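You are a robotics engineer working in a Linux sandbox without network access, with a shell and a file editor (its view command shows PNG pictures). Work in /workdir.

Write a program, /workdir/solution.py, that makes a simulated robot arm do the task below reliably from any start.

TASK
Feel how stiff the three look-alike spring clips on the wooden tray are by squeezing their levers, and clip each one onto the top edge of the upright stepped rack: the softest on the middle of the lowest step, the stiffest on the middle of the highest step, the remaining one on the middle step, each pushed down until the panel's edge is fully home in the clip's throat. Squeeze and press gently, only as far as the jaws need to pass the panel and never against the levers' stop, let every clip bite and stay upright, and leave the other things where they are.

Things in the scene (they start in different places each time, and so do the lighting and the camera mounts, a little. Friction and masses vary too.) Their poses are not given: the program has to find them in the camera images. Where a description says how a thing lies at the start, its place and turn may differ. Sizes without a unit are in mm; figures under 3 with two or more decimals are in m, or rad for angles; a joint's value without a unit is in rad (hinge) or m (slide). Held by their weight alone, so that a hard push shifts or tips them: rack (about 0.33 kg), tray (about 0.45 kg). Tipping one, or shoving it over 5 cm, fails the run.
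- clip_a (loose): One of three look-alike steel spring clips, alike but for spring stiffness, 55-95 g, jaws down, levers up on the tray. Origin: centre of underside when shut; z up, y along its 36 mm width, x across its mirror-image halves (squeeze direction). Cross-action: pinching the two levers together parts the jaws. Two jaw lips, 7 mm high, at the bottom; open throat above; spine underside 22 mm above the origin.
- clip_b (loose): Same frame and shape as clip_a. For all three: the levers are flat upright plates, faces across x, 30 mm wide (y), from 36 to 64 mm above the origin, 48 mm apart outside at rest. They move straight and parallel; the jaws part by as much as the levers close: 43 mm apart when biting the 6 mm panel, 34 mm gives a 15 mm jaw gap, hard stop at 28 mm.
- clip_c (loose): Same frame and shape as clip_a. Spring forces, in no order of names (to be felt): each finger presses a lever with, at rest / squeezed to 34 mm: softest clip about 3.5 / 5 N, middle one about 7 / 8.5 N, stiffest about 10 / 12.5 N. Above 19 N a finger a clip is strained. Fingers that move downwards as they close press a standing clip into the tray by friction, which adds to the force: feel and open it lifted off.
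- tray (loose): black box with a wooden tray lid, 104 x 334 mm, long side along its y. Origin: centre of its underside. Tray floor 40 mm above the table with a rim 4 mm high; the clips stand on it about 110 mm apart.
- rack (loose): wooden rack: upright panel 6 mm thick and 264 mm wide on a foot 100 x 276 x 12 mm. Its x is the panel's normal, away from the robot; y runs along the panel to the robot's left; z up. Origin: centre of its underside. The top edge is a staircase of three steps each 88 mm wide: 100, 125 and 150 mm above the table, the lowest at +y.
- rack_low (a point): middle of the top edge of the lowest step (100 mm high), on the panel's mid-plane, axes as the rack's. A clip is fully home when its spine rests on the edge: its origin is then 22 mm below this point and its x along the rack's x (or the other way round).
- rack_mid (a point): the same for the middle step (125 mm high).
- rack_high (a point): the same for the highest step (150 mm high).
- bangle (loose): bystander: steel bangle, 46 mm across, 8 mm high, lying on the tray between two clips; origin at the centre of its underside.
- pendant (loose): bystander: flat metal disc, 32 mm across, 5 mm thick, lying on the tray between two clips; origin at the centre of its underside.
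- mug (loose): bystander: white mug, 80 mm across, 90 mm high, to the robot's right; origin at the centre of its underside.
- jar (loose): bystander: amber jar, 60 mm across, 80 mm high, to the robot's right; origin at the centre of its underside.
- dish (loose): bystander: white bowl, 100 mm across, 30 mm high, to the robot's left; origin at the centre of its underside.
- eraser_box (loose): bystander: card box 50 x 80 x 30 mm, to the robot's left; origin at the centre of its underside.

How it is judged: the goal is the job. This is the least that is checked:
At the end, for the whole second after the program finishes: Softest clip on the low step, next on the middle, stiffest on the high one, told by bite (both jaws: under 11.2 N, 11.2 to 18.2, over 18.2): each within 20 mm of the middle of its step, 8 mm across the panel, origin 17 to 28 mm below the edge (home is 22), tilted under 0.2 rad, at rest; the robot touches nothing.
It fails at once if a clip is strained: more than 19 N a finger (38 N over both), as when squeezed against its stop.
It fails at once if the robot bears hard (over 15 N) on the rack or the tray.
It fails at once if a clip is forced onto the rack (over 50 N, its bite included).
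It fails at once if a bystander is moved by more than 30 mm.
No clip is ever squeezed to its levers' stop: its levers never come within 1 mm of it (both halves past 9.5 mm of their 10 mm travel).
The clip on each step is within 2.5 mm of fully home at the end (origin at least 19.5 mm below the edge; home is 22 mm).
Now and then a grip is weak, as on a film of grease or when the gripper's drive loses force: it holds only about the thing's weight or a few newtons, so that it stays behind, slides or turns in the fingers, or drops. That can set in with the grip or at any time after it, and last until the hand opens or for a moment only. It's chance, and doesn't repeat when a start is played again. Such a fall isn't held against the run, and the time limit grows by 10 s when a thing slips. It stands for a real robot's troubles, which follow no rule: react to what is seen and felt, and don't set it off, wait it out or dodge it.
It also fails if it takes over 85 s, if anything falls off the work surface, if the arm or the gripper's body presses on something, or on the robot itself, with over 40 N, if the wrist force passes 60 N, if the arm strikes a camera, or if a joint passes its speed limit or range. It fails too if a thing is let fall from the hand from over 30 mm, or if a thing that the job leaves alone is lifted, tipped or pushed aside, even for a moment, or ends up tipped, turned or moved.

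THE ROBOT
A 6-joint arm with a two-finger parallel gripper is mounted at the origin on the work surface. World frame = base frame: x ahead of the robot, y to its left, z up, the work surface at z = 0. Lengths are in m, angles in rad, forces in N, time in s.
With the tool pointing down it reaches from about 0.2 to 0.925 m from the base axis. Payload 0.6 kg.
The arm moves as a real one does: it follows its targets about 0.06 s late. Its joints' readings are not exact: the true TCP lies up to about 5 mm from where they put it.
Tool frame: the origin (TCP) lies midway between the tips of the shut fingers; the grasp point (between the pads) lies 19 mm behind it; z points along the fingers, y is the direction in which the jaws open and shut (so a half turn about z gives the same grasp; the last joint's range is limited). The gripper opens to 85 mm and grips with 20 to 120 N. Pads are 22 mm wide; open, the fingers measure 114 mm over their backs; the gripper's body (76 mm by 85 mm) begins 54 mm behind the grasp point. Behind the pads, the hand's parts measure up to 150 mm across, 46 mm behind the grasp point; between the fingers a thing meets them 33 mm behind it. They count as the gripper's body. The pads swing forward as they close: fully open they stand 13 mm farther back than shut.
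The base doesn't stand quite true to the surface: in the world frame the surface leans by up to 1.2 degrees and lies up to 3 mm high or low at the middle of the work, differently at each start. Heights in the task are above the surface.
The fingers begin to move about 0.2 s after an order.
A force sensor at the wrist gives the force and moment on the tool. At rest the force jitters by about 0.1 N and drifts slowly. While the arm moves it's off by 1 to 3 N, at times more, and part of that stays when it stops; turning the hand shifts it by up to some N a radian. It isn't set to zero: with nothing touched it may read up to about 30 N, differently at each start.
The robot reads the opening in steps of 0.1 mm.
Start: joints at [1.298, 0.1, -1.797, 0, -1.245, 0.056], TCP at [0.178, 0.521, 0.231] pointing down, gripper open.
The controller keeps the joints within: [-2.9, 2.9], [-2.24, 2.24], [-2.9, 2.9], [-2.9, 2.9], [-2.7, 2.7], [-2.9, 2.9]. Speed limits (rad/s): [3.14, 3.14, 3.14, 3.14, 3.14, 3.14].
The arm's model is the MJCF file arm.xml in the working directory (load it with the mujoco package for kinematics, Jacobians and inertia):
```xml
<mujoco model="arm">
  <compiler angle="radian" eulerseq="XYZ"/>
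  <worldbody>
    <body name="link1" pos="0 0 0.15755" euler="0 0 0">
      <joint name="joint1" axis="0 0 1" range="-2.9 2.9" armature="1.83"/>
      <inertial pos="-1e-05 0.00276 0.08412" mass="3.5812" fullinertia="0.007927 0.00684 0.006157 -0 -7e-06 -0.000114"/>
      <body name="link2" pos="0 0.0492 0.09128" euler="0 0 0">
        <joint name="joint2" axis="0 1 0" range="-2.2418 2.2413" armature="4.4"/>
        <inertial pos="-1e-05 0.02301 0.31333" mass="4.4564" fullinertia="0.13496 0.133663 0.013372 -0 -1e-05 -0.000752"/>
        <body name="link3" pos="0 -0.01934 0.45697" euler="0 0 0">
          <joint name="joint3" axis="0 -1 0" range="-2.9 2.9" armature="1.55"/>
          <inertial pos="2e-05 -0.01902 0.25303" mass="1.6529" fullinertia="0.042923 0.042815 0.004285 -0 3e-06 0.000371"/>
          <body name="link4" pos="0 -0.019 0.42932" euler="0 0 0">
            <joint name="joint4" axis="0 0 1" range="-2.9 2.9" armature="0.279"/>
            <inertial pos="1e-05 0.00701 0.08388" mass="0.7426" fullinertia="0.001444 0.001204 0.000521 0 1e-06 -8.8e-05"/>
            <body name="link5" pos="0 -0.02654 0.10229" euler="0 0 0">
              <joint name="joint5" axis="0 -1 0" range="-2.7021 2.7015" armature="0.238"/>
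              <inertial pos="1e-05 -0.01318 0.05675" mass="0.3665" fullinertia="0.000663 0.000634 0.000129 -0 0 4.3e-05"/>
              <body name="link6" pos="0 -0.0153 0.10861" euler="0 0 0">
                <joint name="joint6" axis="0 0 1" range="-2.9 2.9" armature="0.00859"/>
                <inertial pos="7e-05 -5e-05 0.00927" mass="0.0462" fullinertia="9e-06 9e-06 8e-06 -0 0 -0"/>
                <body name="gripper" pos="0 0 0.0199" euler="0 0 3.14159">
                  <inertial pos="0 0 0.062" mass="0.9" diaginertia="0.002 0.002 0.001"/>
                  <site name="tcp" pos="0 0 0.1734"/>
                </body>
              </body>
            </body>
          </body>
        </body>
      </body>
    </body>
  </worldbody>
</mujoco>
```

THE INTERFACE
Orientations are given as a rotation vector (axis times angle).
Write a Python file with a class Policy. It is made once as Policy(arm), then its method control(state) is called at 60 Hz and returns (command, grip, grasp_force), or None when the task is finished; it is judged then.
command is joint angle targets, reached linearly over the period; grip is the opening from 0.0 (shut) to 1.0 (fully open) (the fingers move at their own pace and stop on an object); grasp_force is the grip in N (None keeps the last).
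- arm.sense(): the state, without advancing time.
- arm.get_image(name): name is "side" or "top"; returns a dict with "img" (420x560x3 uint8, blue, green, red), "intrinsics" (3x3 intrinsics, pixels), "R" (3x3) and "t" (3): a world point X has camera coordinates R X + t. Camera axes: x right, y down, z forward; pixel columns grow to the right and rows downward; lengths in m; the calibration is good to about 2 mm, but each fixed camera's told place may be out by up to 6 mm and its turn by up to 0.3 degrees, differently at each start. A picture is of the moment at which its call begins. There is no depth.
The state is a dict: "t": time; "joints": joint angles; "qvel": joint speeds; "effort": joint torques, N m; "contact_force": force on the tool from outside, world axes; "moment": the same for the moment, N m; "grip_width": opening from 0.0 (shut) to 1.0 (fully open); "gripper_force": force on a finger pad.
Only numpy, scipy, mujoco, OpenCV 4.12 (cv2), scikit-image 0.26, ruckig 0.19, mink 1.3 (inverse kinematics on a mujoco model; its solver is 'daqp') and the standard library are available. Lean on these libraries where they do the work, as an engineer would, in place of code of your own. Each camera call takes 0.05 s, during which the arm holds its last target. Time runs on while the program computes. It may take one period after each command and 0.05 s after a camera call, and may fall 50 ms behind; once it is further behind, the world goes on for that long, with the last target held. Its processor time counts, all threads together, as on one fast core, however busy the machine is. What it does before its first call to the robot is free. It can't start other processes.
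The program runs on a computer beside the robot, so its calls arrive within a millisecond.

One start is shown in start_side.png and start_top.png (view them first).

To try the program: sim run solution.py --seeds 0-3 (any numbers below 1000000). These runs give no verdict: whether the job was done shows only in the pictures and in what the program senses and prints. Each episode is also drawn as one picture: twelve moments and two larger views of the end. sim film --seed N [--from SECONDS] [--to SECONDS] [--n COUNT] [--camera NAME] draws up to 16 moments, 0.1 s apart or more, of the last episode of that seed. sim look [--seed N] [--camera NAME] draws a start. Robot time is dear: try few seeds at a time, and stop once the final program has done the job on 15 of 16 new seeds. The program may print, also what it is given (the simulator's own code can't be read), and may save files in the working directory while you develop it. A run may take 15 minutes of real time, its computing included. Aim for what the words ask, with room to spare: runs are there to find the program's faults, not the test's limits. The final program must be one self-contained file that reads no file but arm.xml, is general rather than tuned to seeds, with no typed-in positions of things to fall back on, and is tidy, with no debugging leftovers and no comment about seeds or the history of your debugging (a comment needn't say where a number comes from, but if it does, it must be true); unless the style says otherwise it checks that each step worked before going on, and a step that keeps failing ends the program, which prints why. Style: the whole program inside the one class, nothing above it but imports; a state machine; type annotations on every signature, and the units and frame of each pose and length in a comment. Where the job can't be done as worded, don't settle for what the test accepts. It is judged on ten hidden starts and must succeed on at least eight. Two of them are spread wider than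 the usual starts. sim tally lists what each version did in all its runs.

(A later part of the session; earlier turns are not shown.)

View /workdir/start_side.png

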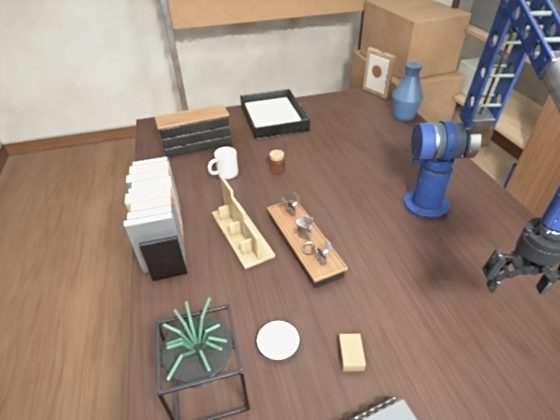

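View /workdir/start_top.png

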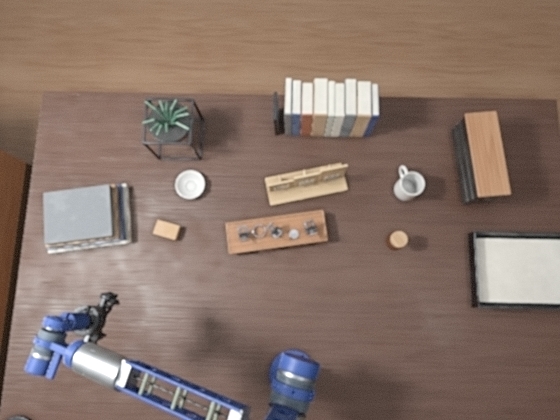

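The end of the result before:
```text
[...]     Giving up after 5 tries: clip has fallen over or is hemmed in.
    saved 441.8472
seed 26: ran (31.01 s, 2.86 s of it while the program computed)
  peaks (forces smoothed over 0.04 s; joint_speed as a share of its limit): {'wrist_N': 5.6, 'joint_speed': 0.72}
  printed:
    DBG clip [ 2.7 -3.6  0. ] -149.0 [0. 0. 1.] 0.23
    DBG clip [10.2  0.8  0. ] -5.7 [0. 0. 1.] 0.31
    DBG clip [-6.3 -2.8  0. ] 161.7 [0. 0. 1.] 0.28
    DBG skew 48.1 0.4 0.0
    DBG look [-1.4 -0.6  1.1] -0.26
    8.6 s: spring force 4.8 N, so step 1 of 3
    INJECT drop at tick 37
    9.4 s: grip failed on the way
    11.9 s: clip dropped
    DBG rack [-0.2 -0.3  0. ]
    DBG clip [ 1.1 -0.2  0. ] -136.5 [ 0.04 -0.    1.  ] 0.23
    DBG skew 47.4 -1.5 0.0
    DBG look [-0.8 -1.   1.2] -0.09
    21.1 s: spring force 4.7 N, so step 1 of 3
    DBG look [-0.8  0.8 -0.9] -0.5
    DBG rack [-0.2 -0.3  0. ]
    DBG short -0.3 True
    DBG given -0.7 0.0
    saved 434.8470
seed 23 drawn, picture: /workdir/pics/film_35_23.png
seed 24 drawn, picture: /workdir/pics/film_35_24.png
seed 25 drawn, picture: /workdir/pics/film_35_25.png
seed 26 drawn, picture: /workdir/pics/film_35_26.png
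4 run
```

```bash
cd /workdir; cat > dev/lv.py <<'E'
from hv import *
L=[]
for key in sys.argv[1:]:
    P,log,pics=restore(f'data/r_{key}.pkl')
    ps=[p for p in pics[2:] if 'top' in p['pics']][:3]
    for p in ps:
        pp={k:v.astype(np.float32) for k,v in p['pics'].items()};c=P._find_lost_clip(pp)
        if c is None: c=P.slot
        for n in P.CAMERAS:
            cam=P.cameras[n];o=np.int32(P._project(cam,P._apply(c,P.CLIP_MIDDLE)))-32
            g=cv2.resize(pp[n][o[1]:o[1]+64,o[0]:o[0]+64],None,fx=5,fy=5,interpolation=cv2.INTER_CUBIC);g0=g.copy()
            for b,col in zip(P._apply(c,P.clip_solid[2:6]),[(0,0,255)]*2+[(0,255,0)]*2): cv2.polylines(g,[cv2.convexHull(np.int32(((P._project(cam,b)-o+.5)*5-.5)*16))],True,col,1,8,4)
            L.append(np.vstack([g0,g]))
    while len(L)%6:L.append(L[0]*0)
cv2.imwrite('/tmp/a.png',grid(L,6))
E
OMP_NUM_THREADS=1 python3 dev/lv.py 430.0128 432.6462 441.8472 >/dev/null; python3 - <<'E'
import pickle,numpy as np
np.set_printoptions(precision=1,suppress=True,linewidth=200)
for k in('430.0128','432.6462','441.8472'):
    log,_,_=pickle.load(open(f'/workdir/data/r_{k}.pkl','rb'));print(k)
    for l in log[::22]:
        if 17<l['t']<28: print('%.1f'%l['t'],l['hand'][:3,3]*1e3,'tilt%.0f w%.1f F%.1f'%(np.degrees(np.arccos(l['hand'][2,2])),l['grip_width']*85,l['gripper_force']),l['contact_force']-log[0]['contact_force'])
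E
```

View /tmp/a.png

```text
430.0128
17.2 [439.4 162.  241.3] tilt11 w64.0 F0.0 [-1.4 -1.6  0.5]
17.6 [536.   30.1 240.4] tilt15 w64.0 F0.0 [-0.8 -3.6  0.6]
17.9 [576.7 -25.6 240. ] tilt17 w64.0 F0.0 [ 0.9 -1.6 -1.2]
18.3 [576.7 -25.8 194.6] tilt17 w64.0 F0.0 [-0.4 -1.4 -1.9]
18.6 [576.4 -26.2  99. ] tilt17 w64.0 F0.0 [ 0.2 -0.7 -1.4]
19.0 [576.1 -26.3  94.6] tilt17 w64.0 F0.0 [-0.1 -0.2 -0.8]
19.4 [572.1 -27.4  80.8] tilt17 w64.0 F0.0 [ 0.3  0.5 -1.7]
19.8 [568.1 -28.6  66.9] tilt17 w64.0 F0.0 [-0.8  0.1 -1.3]
20.1 [565.4 -29.3  57.5] tilt17 w64.0 F2.1 [0.2 0.9 3.3]
20.5 [565.4 -29.3  57.5] tilt17 w62.6 F1.8 [ 2.6 -0.5  3.1]
20.9 [565.4 -29.3  57.5] tilt17 w53.6 F1.2 [ 1.9 -0.8  1.2]
21.2 [565.4 -29.3  57.5] tilt17 w44.8 F11.4 [-1.  -0.2  2.1]
21.6 [565.5 -29.2  83.8] tilt17 w44.2 F10.7 [-1.5 -0.6 -3.8]
21.9 [565.8 -28.8 204.8] tilt17 w44.2 F10.7 [ 0.4 -2.8 -1.7]
22.3 [565.8 -28.3 240. ] tilt17 w44.2 F10.7 [ 0.4  0.2 -1.4]
22.7 [561.1  17.7 240. ] tilt6 w44.2 F10.7 [-0.8  1.5 -0.2]
23.1 [558.6  42.2 239.8] tilt0 w44.2 F10.7 [-0.1  0.  -0.5]
23.4 [558.4  41.9 166.2] tilt0 w44.2 F10.7 [-0.5 -0.3  3.1]
23.8 [558.2  41.6  76.8] tilt0 w44.2 F10.7 [-0.1  0.2 -2.2]
24.1 [558.2  41.6  74.3] tilt0 w44.2 F10.7 [-0.   0.3 -0.3]
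24.5 [558.2  41.6  69.2] tilt0 w44.2 F10.7 [ 0.2  0.3 -0.5]
24.9 [558.1  41.6  64. ] tilt0 w44.2 F10.7 [-0.1 -0.2 -0.8]
25.2 [558.1  41.5  58.9] tilt0 w44.2 F10.7 [-0.   0.1 -1. ]
25.6 [558.1  41.5  54. ] tilt0 w44.2 F11.1 [-0.9  1.3  3.1]
26.0 [558.1  41.5  54. ] tilt0 w44.2 F10.9 [-0.8  1.   4.3]
26.4 [558.1  41.5  54. ] tilt0 w59.6 F0.0 [-0.3  0.7  0.2]
26.7 [558.2  41.6  66. ] tilt0 w64.0 F0.0 [ 0.   0.2 -1.3]
27.1 [558.2  41.7  94.2] tilt0 w64.0 F0.0 [-0.3  0.7 -0.2]
27.4 [558.4  41.9 161. ] tilt0 w64.0 F0.0 [0.3 0.5 1.1]
27.8 [558.4  42.1 194. ] tilt0 w64.0 F0.0 [-0.1  0.7  0.7]
432.6462
17.2 [448.  254.5 164.1] tilt8 w64.0 F0.0 [ 0.6 -1.6  0.9]
17.6 [448.5 256.1  65.8] tilt8 w64.0 F0.0 [ 0.6  0.2 -0.7]
17.9 [448.7 256.   61.4] tilt8 w64.0 F0.0 [ 0.1 -1.1  0.3]
18.3 [449.9 254.5  47.1] tilt8 w64.0 F0.0 [ 0.4 -0.2 -0.9]
18.6 [451.1 253.   32.8] tilt8 w64.0 F0.0 [0.  0.1 0. ]
19.0 [451.9 252.   23.7] tilt8 w64.0 F0.0 [ 0.  -1.  -0.3]
19.4 [451.9 252.   23.7] tilt8 w62.2 F0.0 [ 0.1 -0.7 -0.1]
19.8 [451.9 252.   23.7] tilt8 w53.2 F0.0 [ 0.  -0.9  0. ]
20.1 [451.9 252.   23.7] tilt8 w44.3 F10.6 [ 0.3 -0.8 -0.2]
20.5 [451.8 251.5  54.4] tilt8 w44.2 F10.6 [-1.5 -1.3 -2.5]
20.9 [451.1 249.5 179.1] tilt8 w44.2 F10.6 [-0.2 -1.3 -2.4]
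21.2 [450.8 248.5 240. ] tilt8 w44.2 F10.6 [ 0.2 -0.9  0.1]
21.6 [460.8 222.  240. ] tilt17 w44.2 F10.6 [ 1.7 -0.2  0.3]
21.9 [484.7 158.9 240. ] tilt40 w44.2 F10.6 [-0.1 -0.3  0.4]
22.3 [489.2 147.  238.3] tilt44 w44.2 F10.6 [ 0.   0.1 -0.5]
22.7 [489.7 148.4 148.7] tilt44 w44.2 F10.6 [1.3 1.2 1.1]
23.1 [490.1 149.6  75.2] tilt44 w44.2 F10.6 [ 0.3  0.6 -2. ]
23.4 [490.1 149.7  73.4] tilt44 w44.2 F10.6 [-0.1 -0.5 -0.6]
23.8 [490.1 149.8  68.3] tilt44 w44.2 F10.6 [ 0.  -0.1 -0.8]
24.1 [490.2 149.8  63.1] tilt44 w44.2 F10.6 [-0.  -0.2 -1.3]
24.5 [490.2 149.9  60.6] tilt44 w44.2 F10.6 [ 0.  -0.7  2.7]
24.9 [490.2 149.9  60.6] tilt44 w50.1 F0.0 [-0.4 -0.1 -0.3]
25.2 [490.2 149.9  60.6] tilt44 w64.0 F0.0 [-0.2 -0.1 -0.2]
25.6 [482.7 173.6  86.2] tilt44 w64.0 F0.0 [-1.   0.5  0.7]
26.0 [481.7 176.2 104.7] tilt44 w64.0 F0.0 [ 0.5 -0.4 -1.7]
26.4 [481.3 174.9 185.9] tilt44 w64.0 F0.0 [-1.3 -0.6  0.9]
26.7 [481.3 174.8 189.2] tilt41 w64.0 F0.0 [0.7 0.4 0.3]
27.1 [481.3 174.8 189.2] tilt20 w64.0 F0.0 [-0.6  0.3 -1.2]
27.4 [481.3 174.8 189.2] tilt1 w64.0 F0.0 [-0.6 -0.2 -0.6]
27.8 [474.8 182.2 190.4] tilt0 w64.0 F0.0 [ 0.4 -1.3  0.1]
441.8472
17.2 [330.2  88.6 241.3] tilt23 w64.0 F0.0 [-1.1  2.2  0.7]
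17.6 [383.5 -61.8 240.3] tilt28 w64.0 F0.0 [ 1.3 -1.   0.6]
17.9 [ 404.  -119.6  240. ] tilt30 w64.0 F0.0 [ 0.1 -0.8 -0.1]
18.3 [ 403.4 -119.6  189.3] tilt30 w64.0 F0.0 [ 2.  -0.4  1.7]
18.7 [ 402.4 -119.7  104.1] tilt30 w64.0 F0.0 [-1.3 -0.2 -2.2]
19.0 [ 403.7 -119.6  100.7] tilt30 w64.0 F0.0 [-0.1  0.6  0.5]
19.4 [ 410.8 -118.9   88.1] tilt30 w64.0 F0.0 [-0.6  0.3 -0.2]
19.8 [ 418.  -118.2   75.6] tilt30 w64.0 F0.0 [ 0.5  0.9 -0. ]
20.1 [ 422.2 -117.8   68.3] tilt30 w64.0 F0.0 [0.3 0.4 0.4]
20.5 [ 422.2 -117.8   68.3] tilt30 w61.7 F0.0 [0.2 0.6 0.3]
20.9 [ 422.2 -117.8   68.3] tilt30 w52.8 F0.9 [1.2 0.5 1.8]
21.2 [ 422.2 -117.8   68.3] tilt30 w44.2 F5.8 [2.3 0.6 3. ]
21.6 [ 422.7 -117.8  103.5] tilt30 w44.1 F4.3 [-0.4  2.6 -2.8]
22.0 [ 424.1 -117.8  220.7] tilt30 w44.1 F4.3 [1.1 2.8 1.7]
22.3 [ 424.8 -116.8  240. ] tilt29 w44.1 F4.3 [-0.1  0.4 -1. ]
22.7 [443.  -81.7 240. ] tilt12 w44.1 F4.3 [-0.9  0.   0.6]
23.1 [456.2 -56.1 240. ] tilt1 w44.1 F4.2 [ 1.1  1.2 -1.5]
23.4 [455.7 -56.1 199.8] tilt1 w44.1 F4.2 [0.9 0.  2.2]
23.8 [454.4 -56.2  87.7] tilt1 w44.1 F4.2 [ 0.2  2.6 -1.5]
24.2 [454.2 -56.2  75.6] tilt1 w44.1 F4.2 [-0.2  0.6 -0.5]
24.5 [454.2 -56.2  70.9] tilt1 w44.1 F4.2 [ 0.3  0.4 -0.3]
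24.9 [454.1 -56.2  65.8] tilt1 w44.1 F4.2 [-0.1  0.  -0.3]
25.3 [454.1 -56.2  63.9] tilt1 w44.1 F4.4 [0.2 0.6 5.5]
25.6 [454.1 -56.2  63.9] tilt1 w52.5 F0.0 [ 0.3  0.3 -0. ]
26.0 [454.1 -56.2  64.1] tilt1 w64.0 F0.0 [0.3 0.2 0. ]
26.4 [454.6 -56.2 102.8] tilt1 w64.0 F0.0 [-0.2  1.5  0.9]
26.7 [454.9 -56.2 130.2] tilt1 w64.0 F0.0 [-0.5  1.  -1.5]
27.1 [455.8 -56.1 203.2] tilt1 w64.0 F0.0 [ 1.2 -0.6  1.4]
27.5 [455.8 -56.1 203.9] tilt1 w64.0 F0.0 [-0.3 -0.2 -1. ]
27.8 [455.8 -56.1 203.9] tilt1 w64.0 F0.0 [ 0.5 -0.7  0. ]
```

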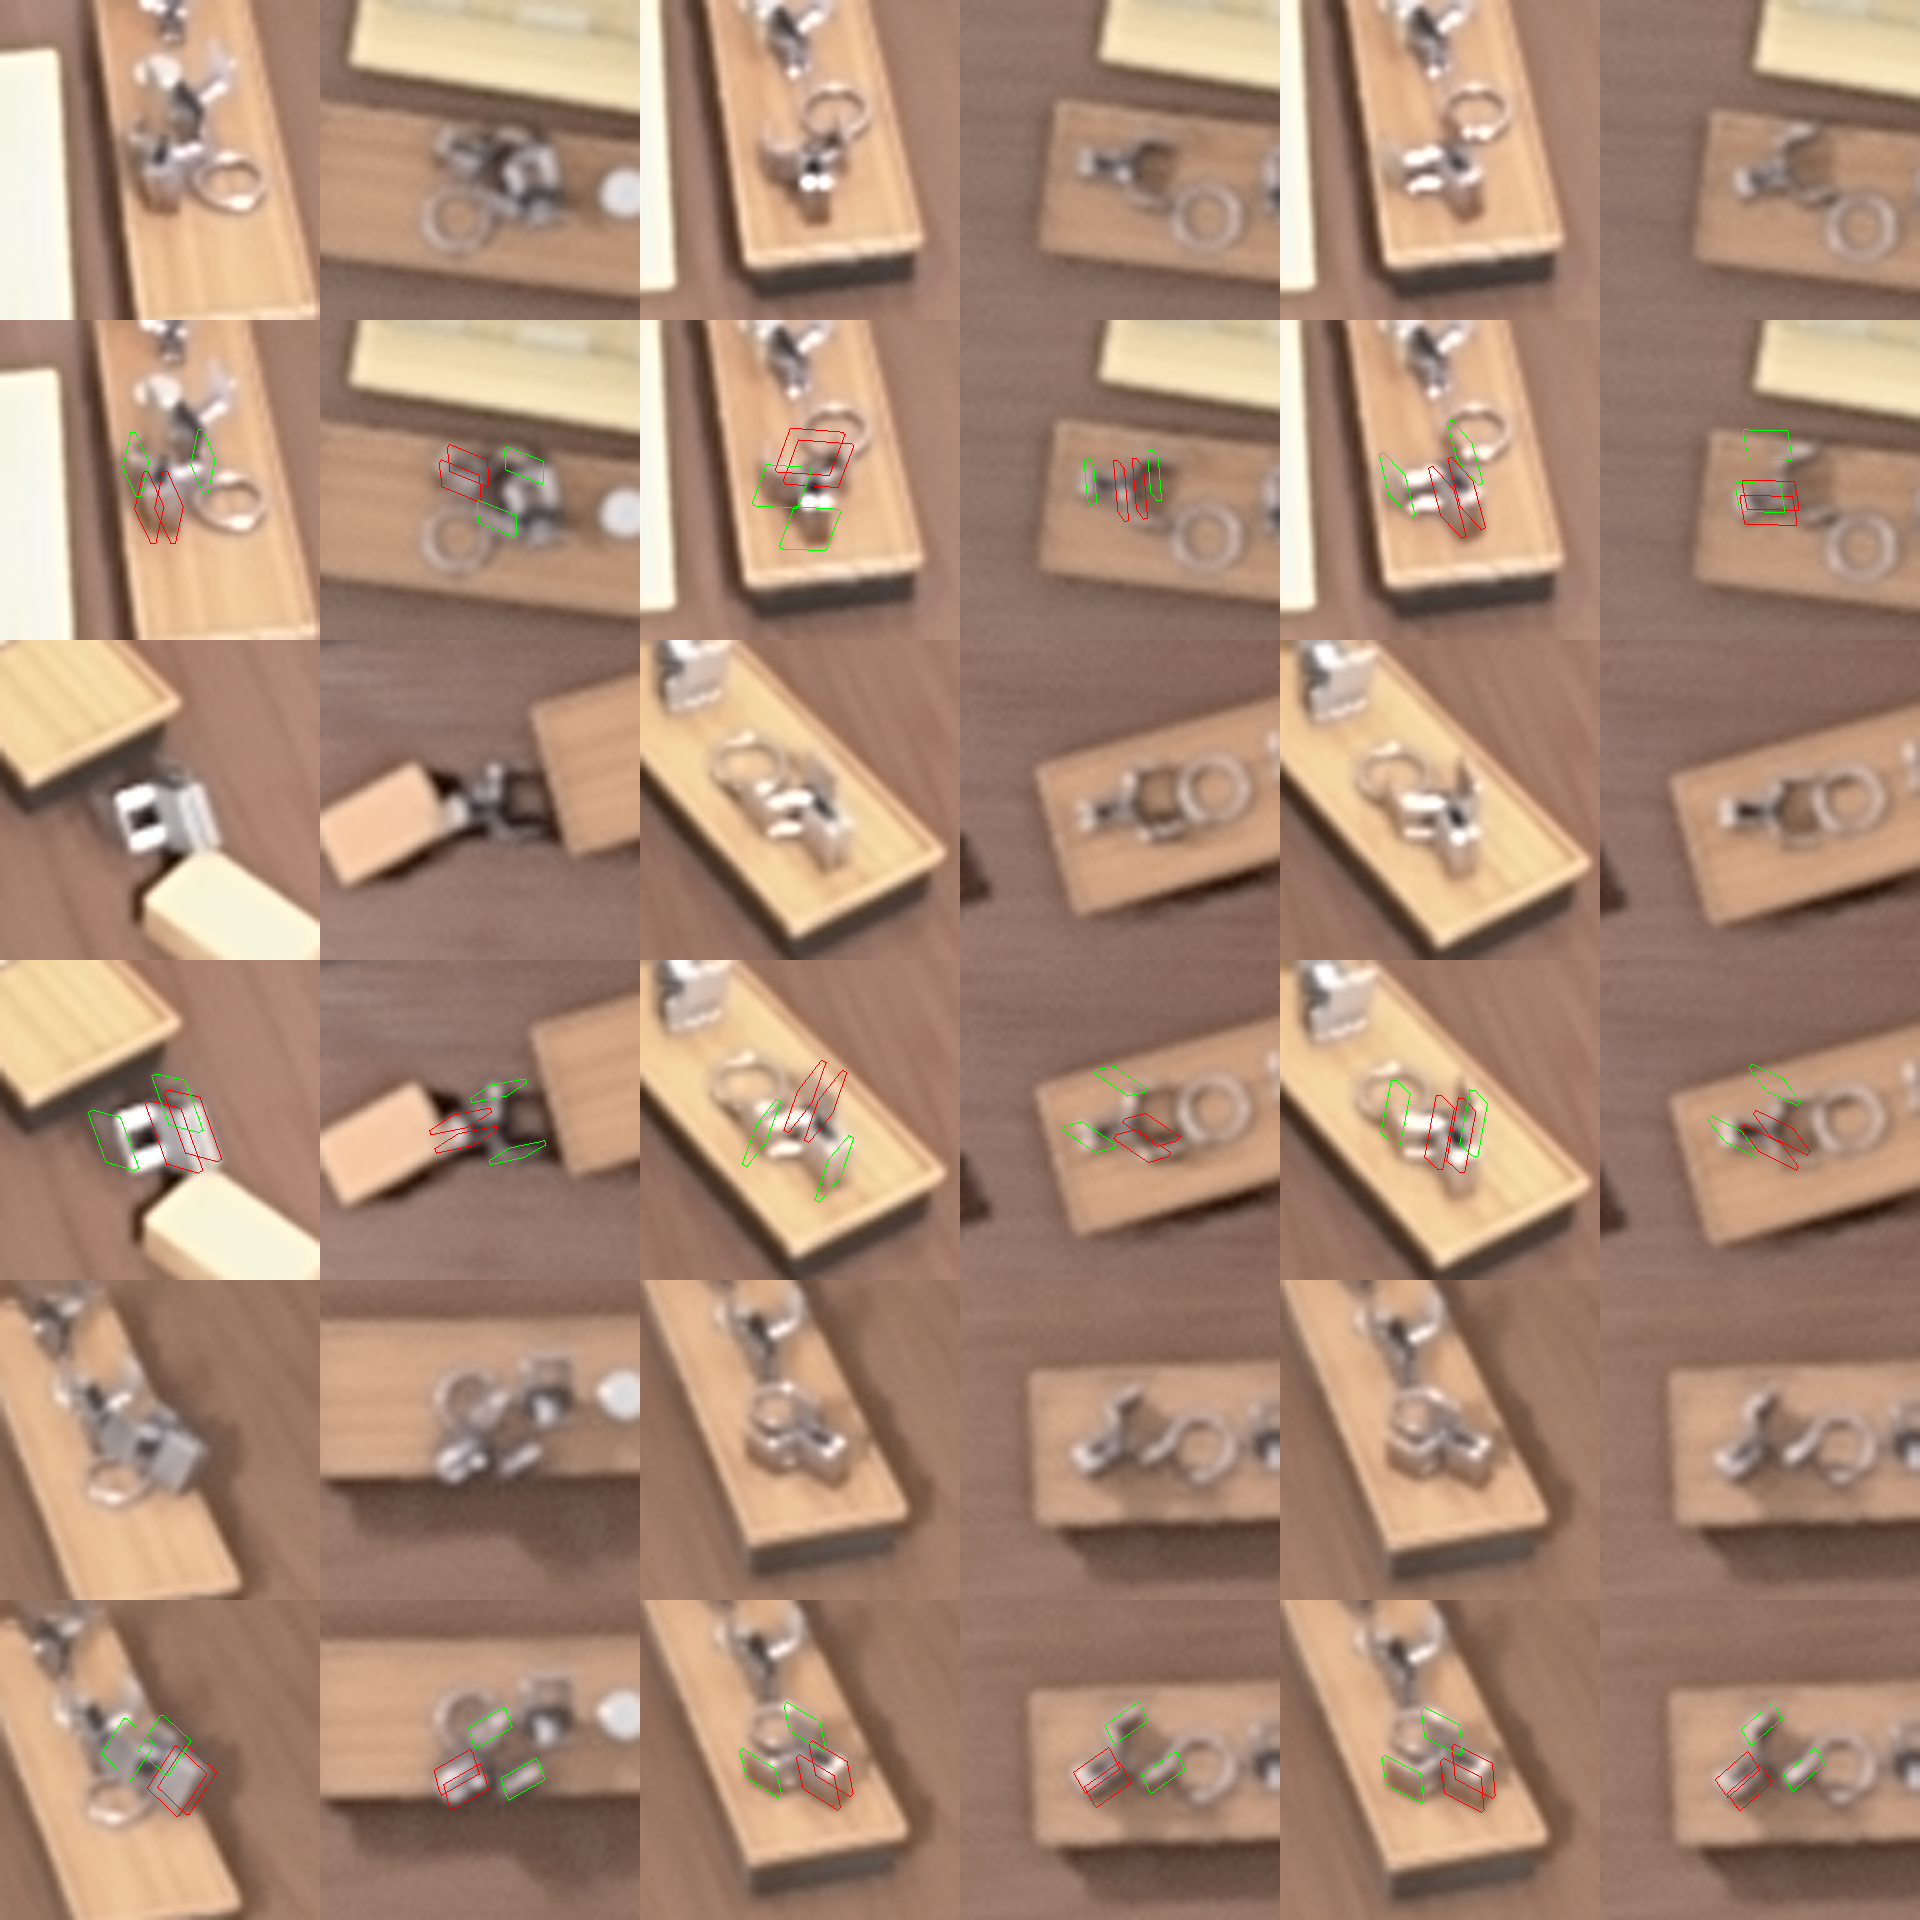

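```bash
cd /workdir; python3 - <<'E'
import sys;sys.path.insert(0,'dev');from ed import Ed
e=Ed()
e.rep('''        self.slot = np.eye(4)             # where the clip in work began; pose, world
        self.clip = np.eye(4)             # where it last rested; pose, world
''','''        self.clip = np.eye(4)             # where the clip in work last rested; pose, world
''')
e.rep("self.slot = self.clip = self","self.clip = self")
e.rep("and sets it on the tray.","and sets it down in the open.")
e.rep("bring the fallen clip to its slot.","put the fallen clip before the tray.")
e.rep("places = [self.slot @","places = [bare_table @")
e.rep('''        lying = self.ON_END''','''        bare_table = self.tray @ self._pose([-0.135, 0, 0])
        lying = self.ON_END''')
e.rep('''        blocked = yield from self._advance(plan.run_in, 0.04, 4.0)
        taken = False
        if not blocked:
            taken = yield from self._take_gently(plan.span)
        if not taken:
''','''        blocked = ((yield from self._advance(plan.run_in - 0.012, 0.035, 4.0))
                   or (yield from self._advance(0.012, 0.015, 4.0)))
        if blocked or not (yield from self._take_gently(plan.span)):
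''')
e.rep('''        yield from self._set_opening(plan.span + 0.016, 0.05)
''','''        delivered = not self._empty()
        yield from self._set_opening(plan.span + 0.016, 0.05)
''')
e.rep('''        self.clip = plan.placed
        return "reach" if plan.placed[2, 2] > 0.94 else "search"
''','''        if not delivered:
            return self._retry("clip dropped", "search")
        self.clip = plan.placed
        return "reach" if self.clip[2, 2] > 0.94 else self._retry("clip half way up", "stand_up")
''')
e.rep('''        fits = [(misfit(pose), pose) for _, pose in guesses]
        if fallen:
            rounds = ((12, (0.003, 0.003, 0.15, 0.004, 0.2, 0.2), 45),
                      (4, (-0.002, -0.002, -0.1, -0.002, -0.15, -0.15), 70),
''','''        fits = [(misfit(pose), pose) for _, pose in guesses]
        if fallen:
            rounds = ((36, (0.004, 0.004, 0.15), 14),
                      (8, (0.002, 0.002, 0.1, 0.004, 0.2, 0.2), 50),
                      (3, (-0.002, -0.002, -0.1, -0.002, -0.15, -0.15), 70),
''')
e.save()
E
sed -i 's/waiting slot step/waiting step/' dev/hook.py; sed -i 's/c=P.slot/c=P.tray/' dev/lv.py
OMP_NUM_THREADS=1 python3 dev/lv.py 430.0128 432.6462 441.8472
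cat > dev/dbg.py <<'E'
from hv import *
L=[]
for key in('430.0128','432.6462'):
    P,log,pics=restore(f'data/r_{key}.pkl');p=[p for p in pics[2:] if 'top' in p['pics']][1]
    for n in P.CAMERAS:
        w=P._window(n,p['pics'][n].astype(np.float32),P.scenery[n],P.slot[:3,3]+[0,0,.02],56,P.jewellery[n])
        L+=[cv2.resize(x,None,fx=6,fy=6,interpolation=0) for x in(w.metal*255,w.weight*255,w.behind[0]*150,(w.seen[1]-w.behind[1])*200+60)]
cv2.imwrite('/tmp/b.png',grid(L,4))
E
python3 dev/dbg.py
```

View /tmp/b.png

```text
DBG clip [ 2.3 17.5  9.2] -23.8 [-0.27  0.94  0.19] 0.39
DBG clip [-1.4 19.2 14.1] -4.9 [0.03 0.98 0.18] 0.46
DBG clip [ 10.9 -40.4  15.9] 72.8 [-0.96 -0.16  0.22] 0.56
DBG clip [-9.3 21.3 53.6] 23.1 [ 0.01  0.83 -0.56] 0.23
DBG clip [-20.2 -34.8  28.7] 147.7 [-0.27  0.96 -0.07] 0.52
DBG clip [-12.2  18.1  16.2] 7.2 [-0.2   0.97  0.14] 0.41
DBG clip [-6.5 15.6 15.7] 34.5 [0.47 0.86 0.2 ] 0.23
DBG clip [-16.5  14.   16. ] 33.7 [-0.27  0.96  0.11] 0.46
DBG clip [-20.5  11.1  15.3] 41.2 [-0.22  0.96  0.15] 0.47
```

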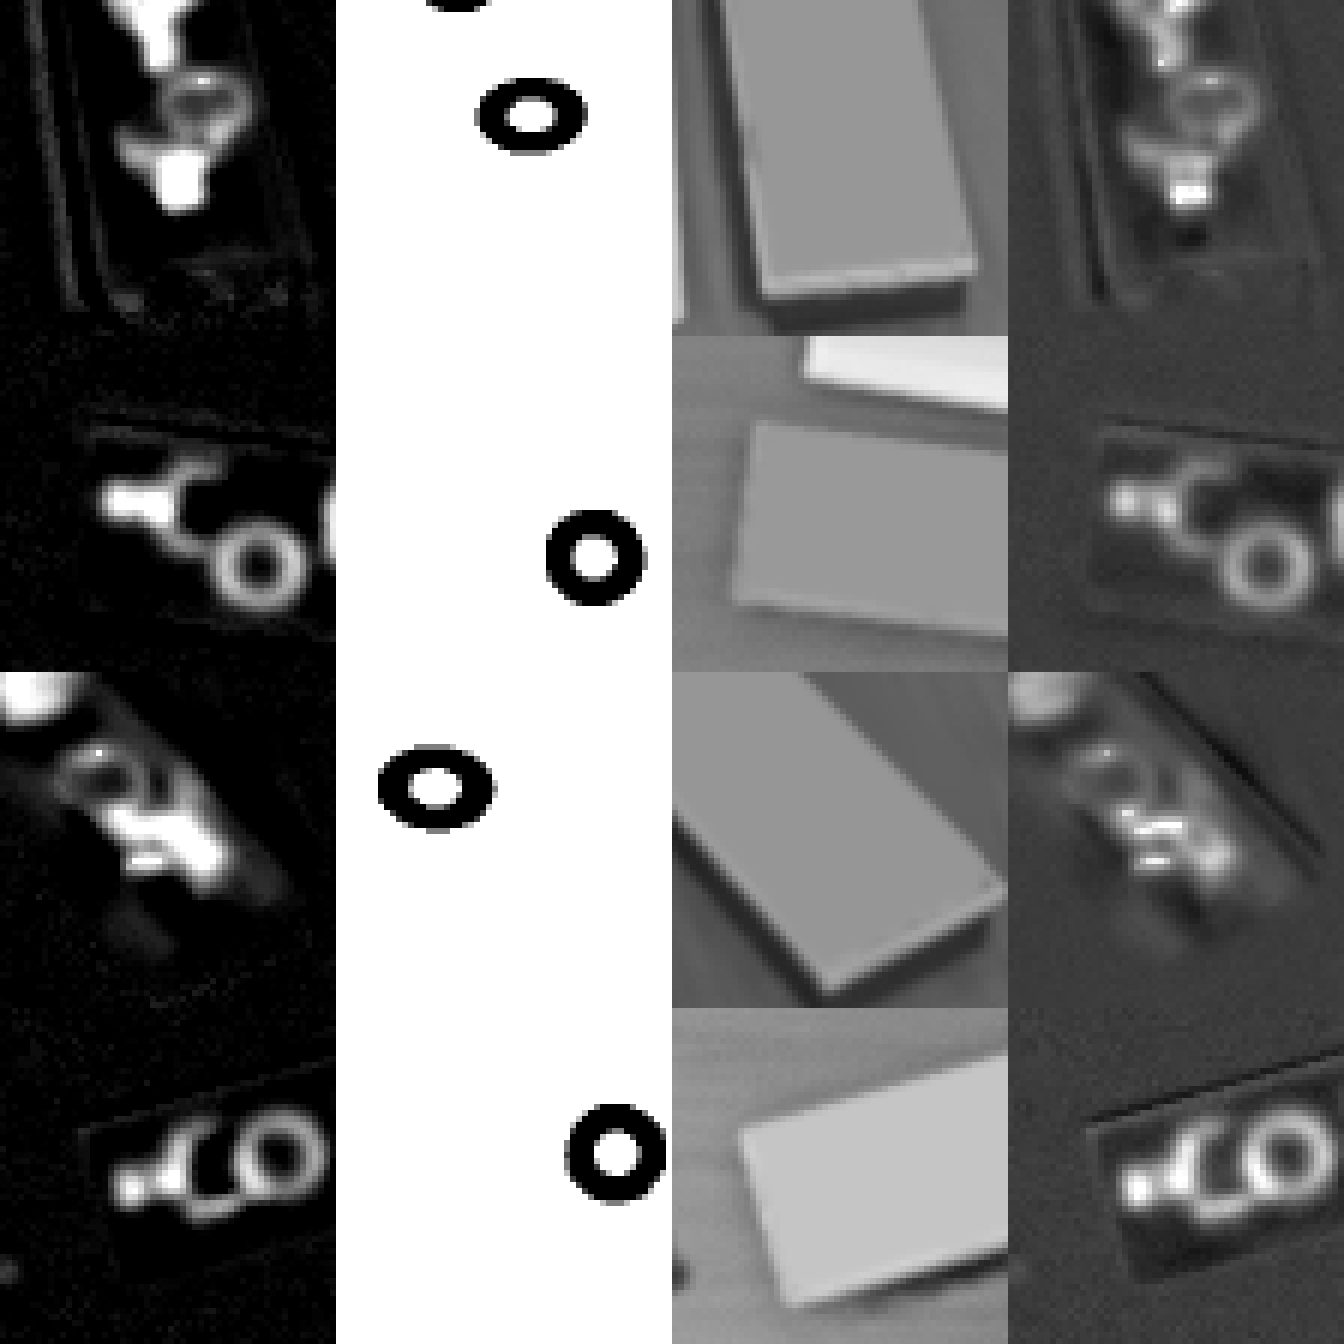

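```bash
cd /workdir; python3 - <<'E'
import sys;sys.path.insert(0,'dev');from ed import Ed
e=Ed()
e.rep("shift: Sequence[float] = (0, 0), alike: int = 1) -> float:","shift: Sequence[float] = (0, 0), alike: int = 1, outline: float = 0.0) -> float:")
e.rep('''        return float((squares / np.sqrt(1 + squares / 0.08**2)).sum() + ridge @ shades**2)''','''        stray = (window.weight.ravel() * (1 - soft[:, 0] - window.metal.ravel()))**2
        return float((squares / np.sqrt(1 + squares / 0.08**2)).sum() + ridge @ shades**2
                     + outline * stray.sum())''')
e.rep("share theirs, and are dark.\n","share theirs, and are dark.\n        With outline > 0 the solid must also cover just the metal that is new.\n")
e.rep("self._apply(near @ pose, self.clip_solid)) for window in windows)\n\n        def refined","self._apply(near @ pose, self.clip_solid), outline=0.06 * fallen)\n                       for window in windows)\n\n        def refined")
e.save()
E
OMP_NUM_THREADS=1 python3 dev/lv.py 430.0128 432.6462 441.8472; cp /tmp/a.png /tmp/b.png;  OMP_NUM_THREADS=1 python3 dev/lost.py
```

View /tmp/b.png

```text
DBG clip [-1.2 13.6 23.3] -35.6 [-0.23  0.87  0.44] 0.35
DBG clip [-1.4 17.5 14.9] -6.7 [0.03 0.96 0.29] 0.41
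DBG clip [-12.2  18.5  18.2] 20.0 [-0.08  0.98  0.16] 0.36
DBG clip [-10.6  13.1  41.7] 15.9 [ 0.02  0.79 -0.62] 0.23
DBG clip [-16.2  17.3  21.6] 19.2 [-0.08  1.    0.04] 0.38
DBG clip [-8.1 18.6 16.2] 3.4 [-0.05  0.99  0.14] 0.4
DBG clip [-5.8 16.  15.2] -143.5 [-0.49 -0.83  0.26] 0.17
DBG clip [-14.9  13.   18.1] 32.3 [-0.24  0.94  0.26] 0.44
DBG clip [-19.3  11.6  19.4] 37.2 [-0.25  0.94  0.22] 0.48
DBG clip [-6.8 -1.8 56.1] -159.6 [-0.29  0.02 -0.96] 0.18
   2.48 0.01 None
DBG clip [-0.2  7.7 -3.7] 61.1 [ 0.04 -0.03  1.  ] 0.26
   2.47 0.07 (0.048, np.float64(0.84), np.float64(1.0))
DBG clip [ 0.9 -1.6  2.9] 14.4 [0.06 0.04 1.  ] 0.24
   2.48 0.04 (0.048, np.float64(1.0), np.float64(1.0))
DBG clip [34.2 -8.5  8.7] -169.9 [-1.    0.04  0.08] 0.2
   2.47 0.04 (0.036, np.float64(0.9), np.float64(1.0))
DBG clip [ -9.4 -40.2  23.1] -64.9 [ 0.9  -0.19  0.39] 0.38
   2.56 0.04 (0.036, np.float64(0.91), np.float64(1.0))
DBG clip [-5.4  3.  30.7] -163.0 [-0.18  0.95 -0.26] 0.7
   2.69 0.02 None
DBG clip [-11.9  37.1  11.7] -53.3 [-0.94  0.08  0.34] 0.21
   2.69 0.01 None
DBG clip [-40.8  -2.4  15.2] 141.5 [0.99 0.09 0.11] 0.14
   2.64 0.01 None
DBG clip [ -8.3 -18.5  11. ] -175.7 [-0.04  0.99  0.14] 0.41
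   2.7 0.04 (0.048, np.float64(0.92), np.float64(1.0))
```

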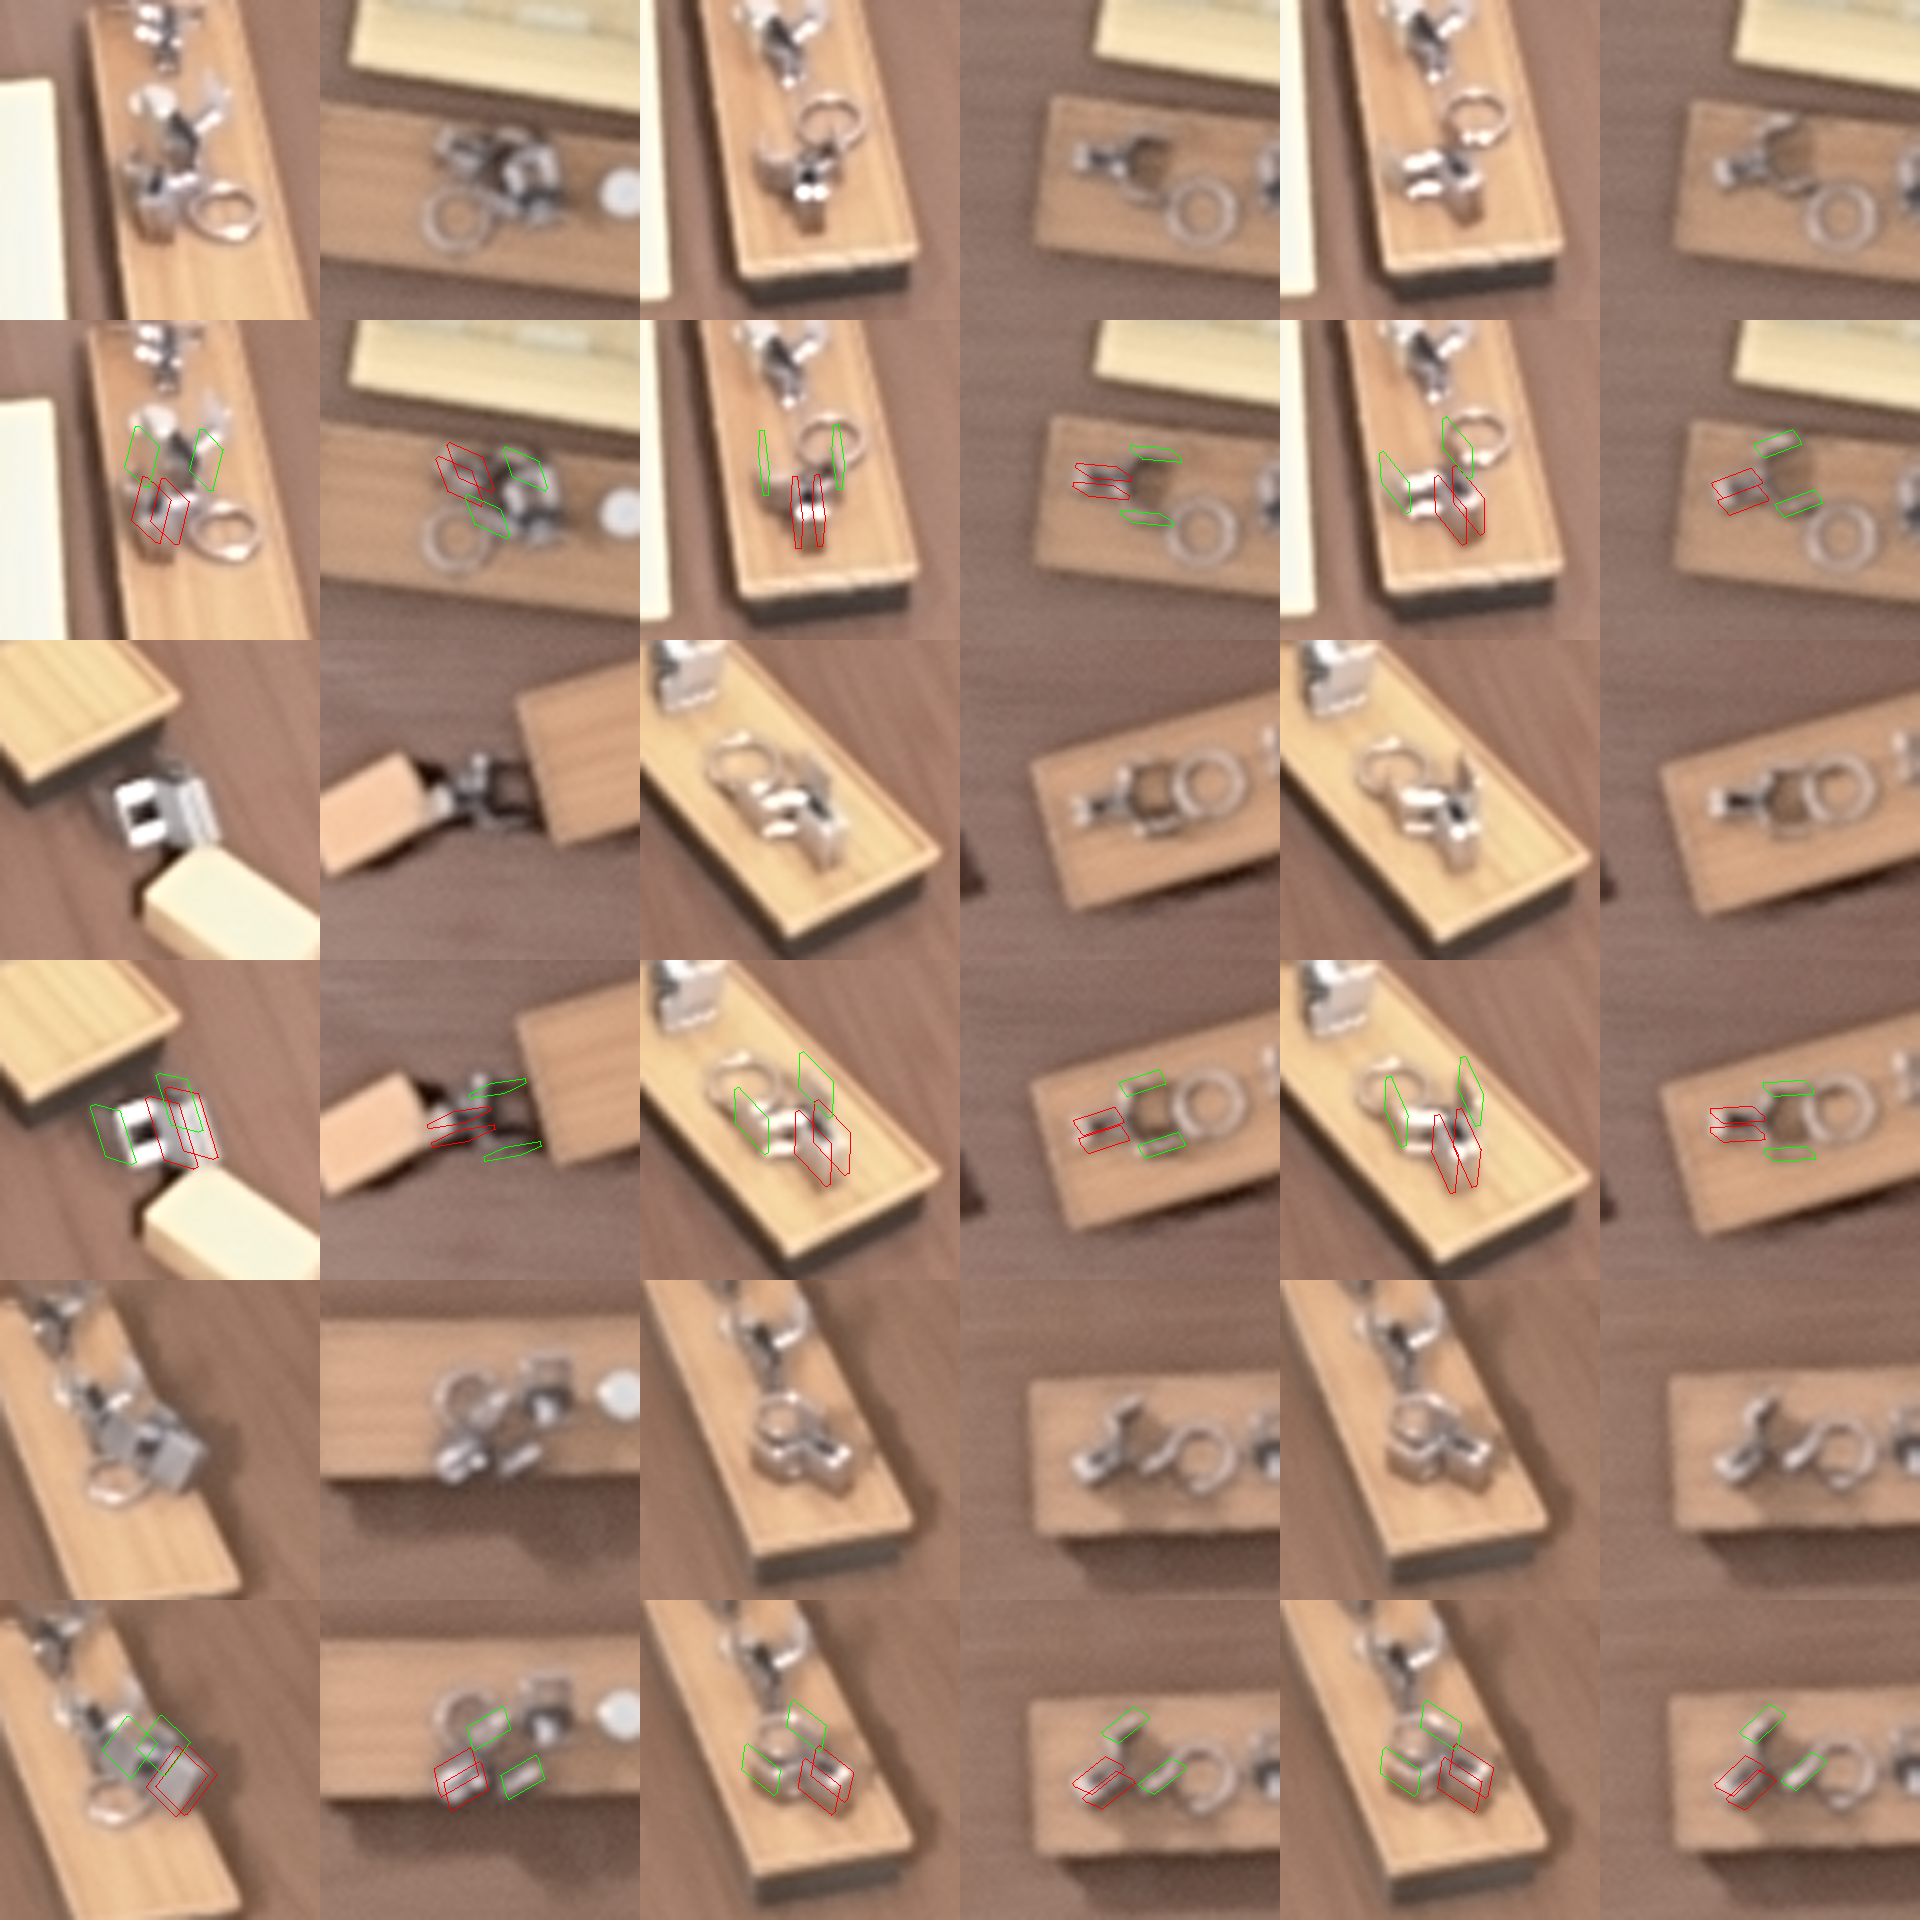

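```bash
cd /workdir; cat >> dev/inj_drop.py <<'E'
    def _retry(s,a,b):
        r=super()._retry(a,b)
        return 'end' if s.state['t']>52 else r
E
cat solution.py dev/hook.py dev/inj_drop.py > dev/t.py; sim run dev/t.py --seeds 23-25 | grep -v -e agree -e "DBG hand" -e adjust -e look -e "DBG rack"
cat solution.py dev/hook.py > dev/t2.py; cat >> dev/t2.py <<'E'
    weak=False; used=False; low=False
    def _reach(s):
        r=yield from super()._reach()
        if len(s.waiting)==1 and not s.low:
            s.low=True;print('INJECT low');yield from s._move(s._raised(s.hand,.010))
        return r
_B2=Policy
class Policy(_B2):
    def control(s,st):
        r=super().control(st)
        if r is None: return r
        if not s.used and s.cameras and s.opening<.035 and st['gripper_force']>2 and np.linalg.norm(s.hand[:3,3]-s._over_step(-.008)[:3,3])<.004:
            s.used=s.weak=True;print('INJECT weak drive')
        if s.weak and s.opening>.05: s.weak=False
        if s.weak: return r[0],.0477/.085,r[2]
        return r
E
sim run dev/t2.py --seeds 27 | grep -v -e agree -e "DBG hand" -e adjust -e "DBG rack"
```

```text
seed 23: ran (46.18 s, 13.01 s of it while the program computed)
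  peaks (forces smoothed over 0.04 s; joint_speed as a share of its limit): {'wrist_N': 2.76, 'joint_speed': 0.72}
  printed:
    DBG clip [ 4.6 -0.1  0. ] -1.9 [0. 0. 1.] 0.32
    DBG clip [2.5 4.5 0. ] 17.9 [0. 0. 1.] 0.35
    DBG clip [1.1 3.8 0. ] -6.6 [0. 0. 1.] 0.43
    DBG skew 48.6 1.5 0.0
    8.6 s: spring force 12.3 N, so step 3 of 3
    INJECT drop at tick 46
    9.5 s: grip failed on the way
    11.9 s: clip dropped
    DBG clip [-0.4 12.8 18.8] -35.2 [-0.24  0.87  0.43] 0.32
    13.9 s: clip has fallen over or is hemmed in
    31.6 s: clip dropped
    DBG clip [ 5.5  9.  10.7] -49.5 [-0.09  0.99  0.11] 0.37
    33.6 s: clip has fallen over or is hemmed in
    33.6 s: no room for the hand about the fallen clip
    DBG clip [ 5.4  9.4 11.7] -48.7 [-0.08  0.99  0.12] 0.37
    36.4 s: clip has fallen over or is hemmed in
    36.4 s: no room for the hand about the fallen clip
    DBG clip [ 5.7 10.9 14.9] -47.7 [-0.13  0.99  0.04] 0.37
    39.2 s: clip has fallen over or is hemmed in
    39.2 s: no room for the hand about the fallen clip
    DBG clip [ 5.8  9.5 13.7] -49.8 [-0.09  0.99  0.08] 0.37
    Giving up after 5 tries: clip has fallen over or is hemmed in.
    saved 430.0128
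seed 24: ran (69.33 s, 6.0 s of it while the program computed)
  peaks (forces smoothed over 0.04 s; joint_speed as a share of its limit): {'wrist_N': 7.97, 'joint_speed': 0.72}
  printed:
    DBG clip [6.2 5.  0. ] -0.8 [0. 0. 1.] 0.3
    DBG clip [  1.2 -15.    0. ] 81.1 [0. 0. 1.] 0.32
    DBG clip [-9.4 -0.9  0. ] -6.6 [0. 0. 1.] 0.42
    DBG skew 48.8 2.2 0.0
    8.4 s: spring force 12.3 N, so step 3 of 3
    INJECT drop at tick 46
    9.3 s: grip failed on the way
    11.7 s: clip dropped
    DBG clip [-7.2 16.6 55.3] 6.5 [ 0.29  0.52 -0.8 ] 0.25
    13.5 s: clip has fallen over or is hemmed in
    21.7 s: fallen clip not taken
    DBG clip [-11.4  21.6  54. ] 26.0 [ 0.03  0.82 -0.57] 0.25
    23.6 s: clip has fallen over or is hemmed in
    39.7 s: clip half way up
    DBG skew 47.4 -1.5 0.0
    59.3 s: spring force 12.2 N, so step 3 of 3
    DBG short 1.8 True
    DBG given -0.6 0.0
    saved 432.6462
seed 25: ran (38.73 s, 13.5 s of it while the program computed)
  peaks (forces smoothed over 0.04 s; joint_speed as a share of its limit): {'wrist_N': 7.79, 'joint_speed': 0.72}
  printed:
    DBG clip [-7.6 -3.9  0. ] -4.8 [0. 0. 1.] 0.35
    DBG clip [-2.8  6.1  0. ] -0.1 [0. 0. 1.] 0.35
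    DBG clip [1.6 5.5 0. ] 10.8 [0. 0. 1.] 0.42
    DBG skew 47.4 -1.5 0.0
    8.6 s: spring force 4.7 N, so step 1 of 3
    INJECT drop at tick 32
    9.5 s: grip failed on the way
    11.7 s: clip dropped
    DBG clip [-9.5 15.2 23.8] 40.3 [ 0.33  0.94 -0.07] 0.17
    13.8 s: clip has fallen over or is hemmed in
    23.5 s: fallen clip not taken
    DBG clip [-8.1 14.5 24.3] 39.8 [ 0.39  0.91 -0.11] 0.19
    25.8 s: clip has fallen over or is hemmed in
    25.8 s: no room for the hand about the fallen clip
    DBG clip [-8.1 15.1 24.4] 40.6 [ 0.39  0.92 -0.07] 0.19
    28.8 s: clip has fallen over or is hemmed in
    28.8 s: no room for the hand about the fallen clip
    DBG clip [-8.1 14.3 24.7] 40.4 [ 0.38  0.92 -0.1 ] 0.19
    31.6 s: clip has fallen over or is hemmed in
    31.6 s: no room for the hand about the fallen clip
    DBG clip [-8.  15.6 23.8] 41.2 [ 0.43  0.9  -0.02] 0.19
    Giving up after 5 tries: clip has fallen over or is hemmed in.
    saved 441.8472
seed 23 drawn, picture: /workdir/pics/film_38_23.png
seed 24 drawn, picture: /workdir/pics/film_38_24.png
seed 25 drawn, picture: /workdir/pics/film_38_25.png
3 run
seed 27: stopped at 36.83 s: the force at the wrist passed 60 N (36.83 s, 8.05 s of it while the program computed)
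  peaks (forces smoothed over 0.04 s; joint_speed as a share of its limit): {'wrist_N': 60.54, 'joint_speed': 0.72}
  printed:
    DBG clip [-4.3  7.1  0. ] -7.0 [0. 0. 1.] 0.33
    DBG clip [7.3 6.8 0. ] -13.0 [0. 0. 1.] 0.35
    DBG clip [-1.2  4.3  0. ] 92.7 [0. 0. 1.] 0.38
    DBG skew 47.9 -0.4 0.0
    DBG look [ 0.3  0.1 -0.2] -0.74
    8.4 s: spring force 12.2 N, so step 3 of 3
    DBG look [ 1.5 -0.3  0.2] -0.88
    INJECT weak drive
    DBG short 14.3 False
    13.1 s: grip failed while pressing
    23.8 s: no levers between the fingers
    DBG clip [ 11.8 -11.4  50.2] -179.5 [ 0.08  0.61 -0.79] 0.39
    25.6 s: clip has fallen over or is hemmed in
    25.6 s: no room for the hand about the fallen clip
    DBG clip [  9.4 -11.7  53.3] 177.7 [ 0.02  0.61 -0.79] 0.39
    28.3 s: clip has fallen over or is hemmed in
    28.3 s: no room for the hand about the fallen clip
    DBG clip [ 8.1  9.  11.1] -4.6 [0.04 0.62 0.79] 0.39
    31.2 s: clip has fallen over or is hemmed in
seed 27 drawn, picture: /workdir/pics/film_39_27.png
1 run
```

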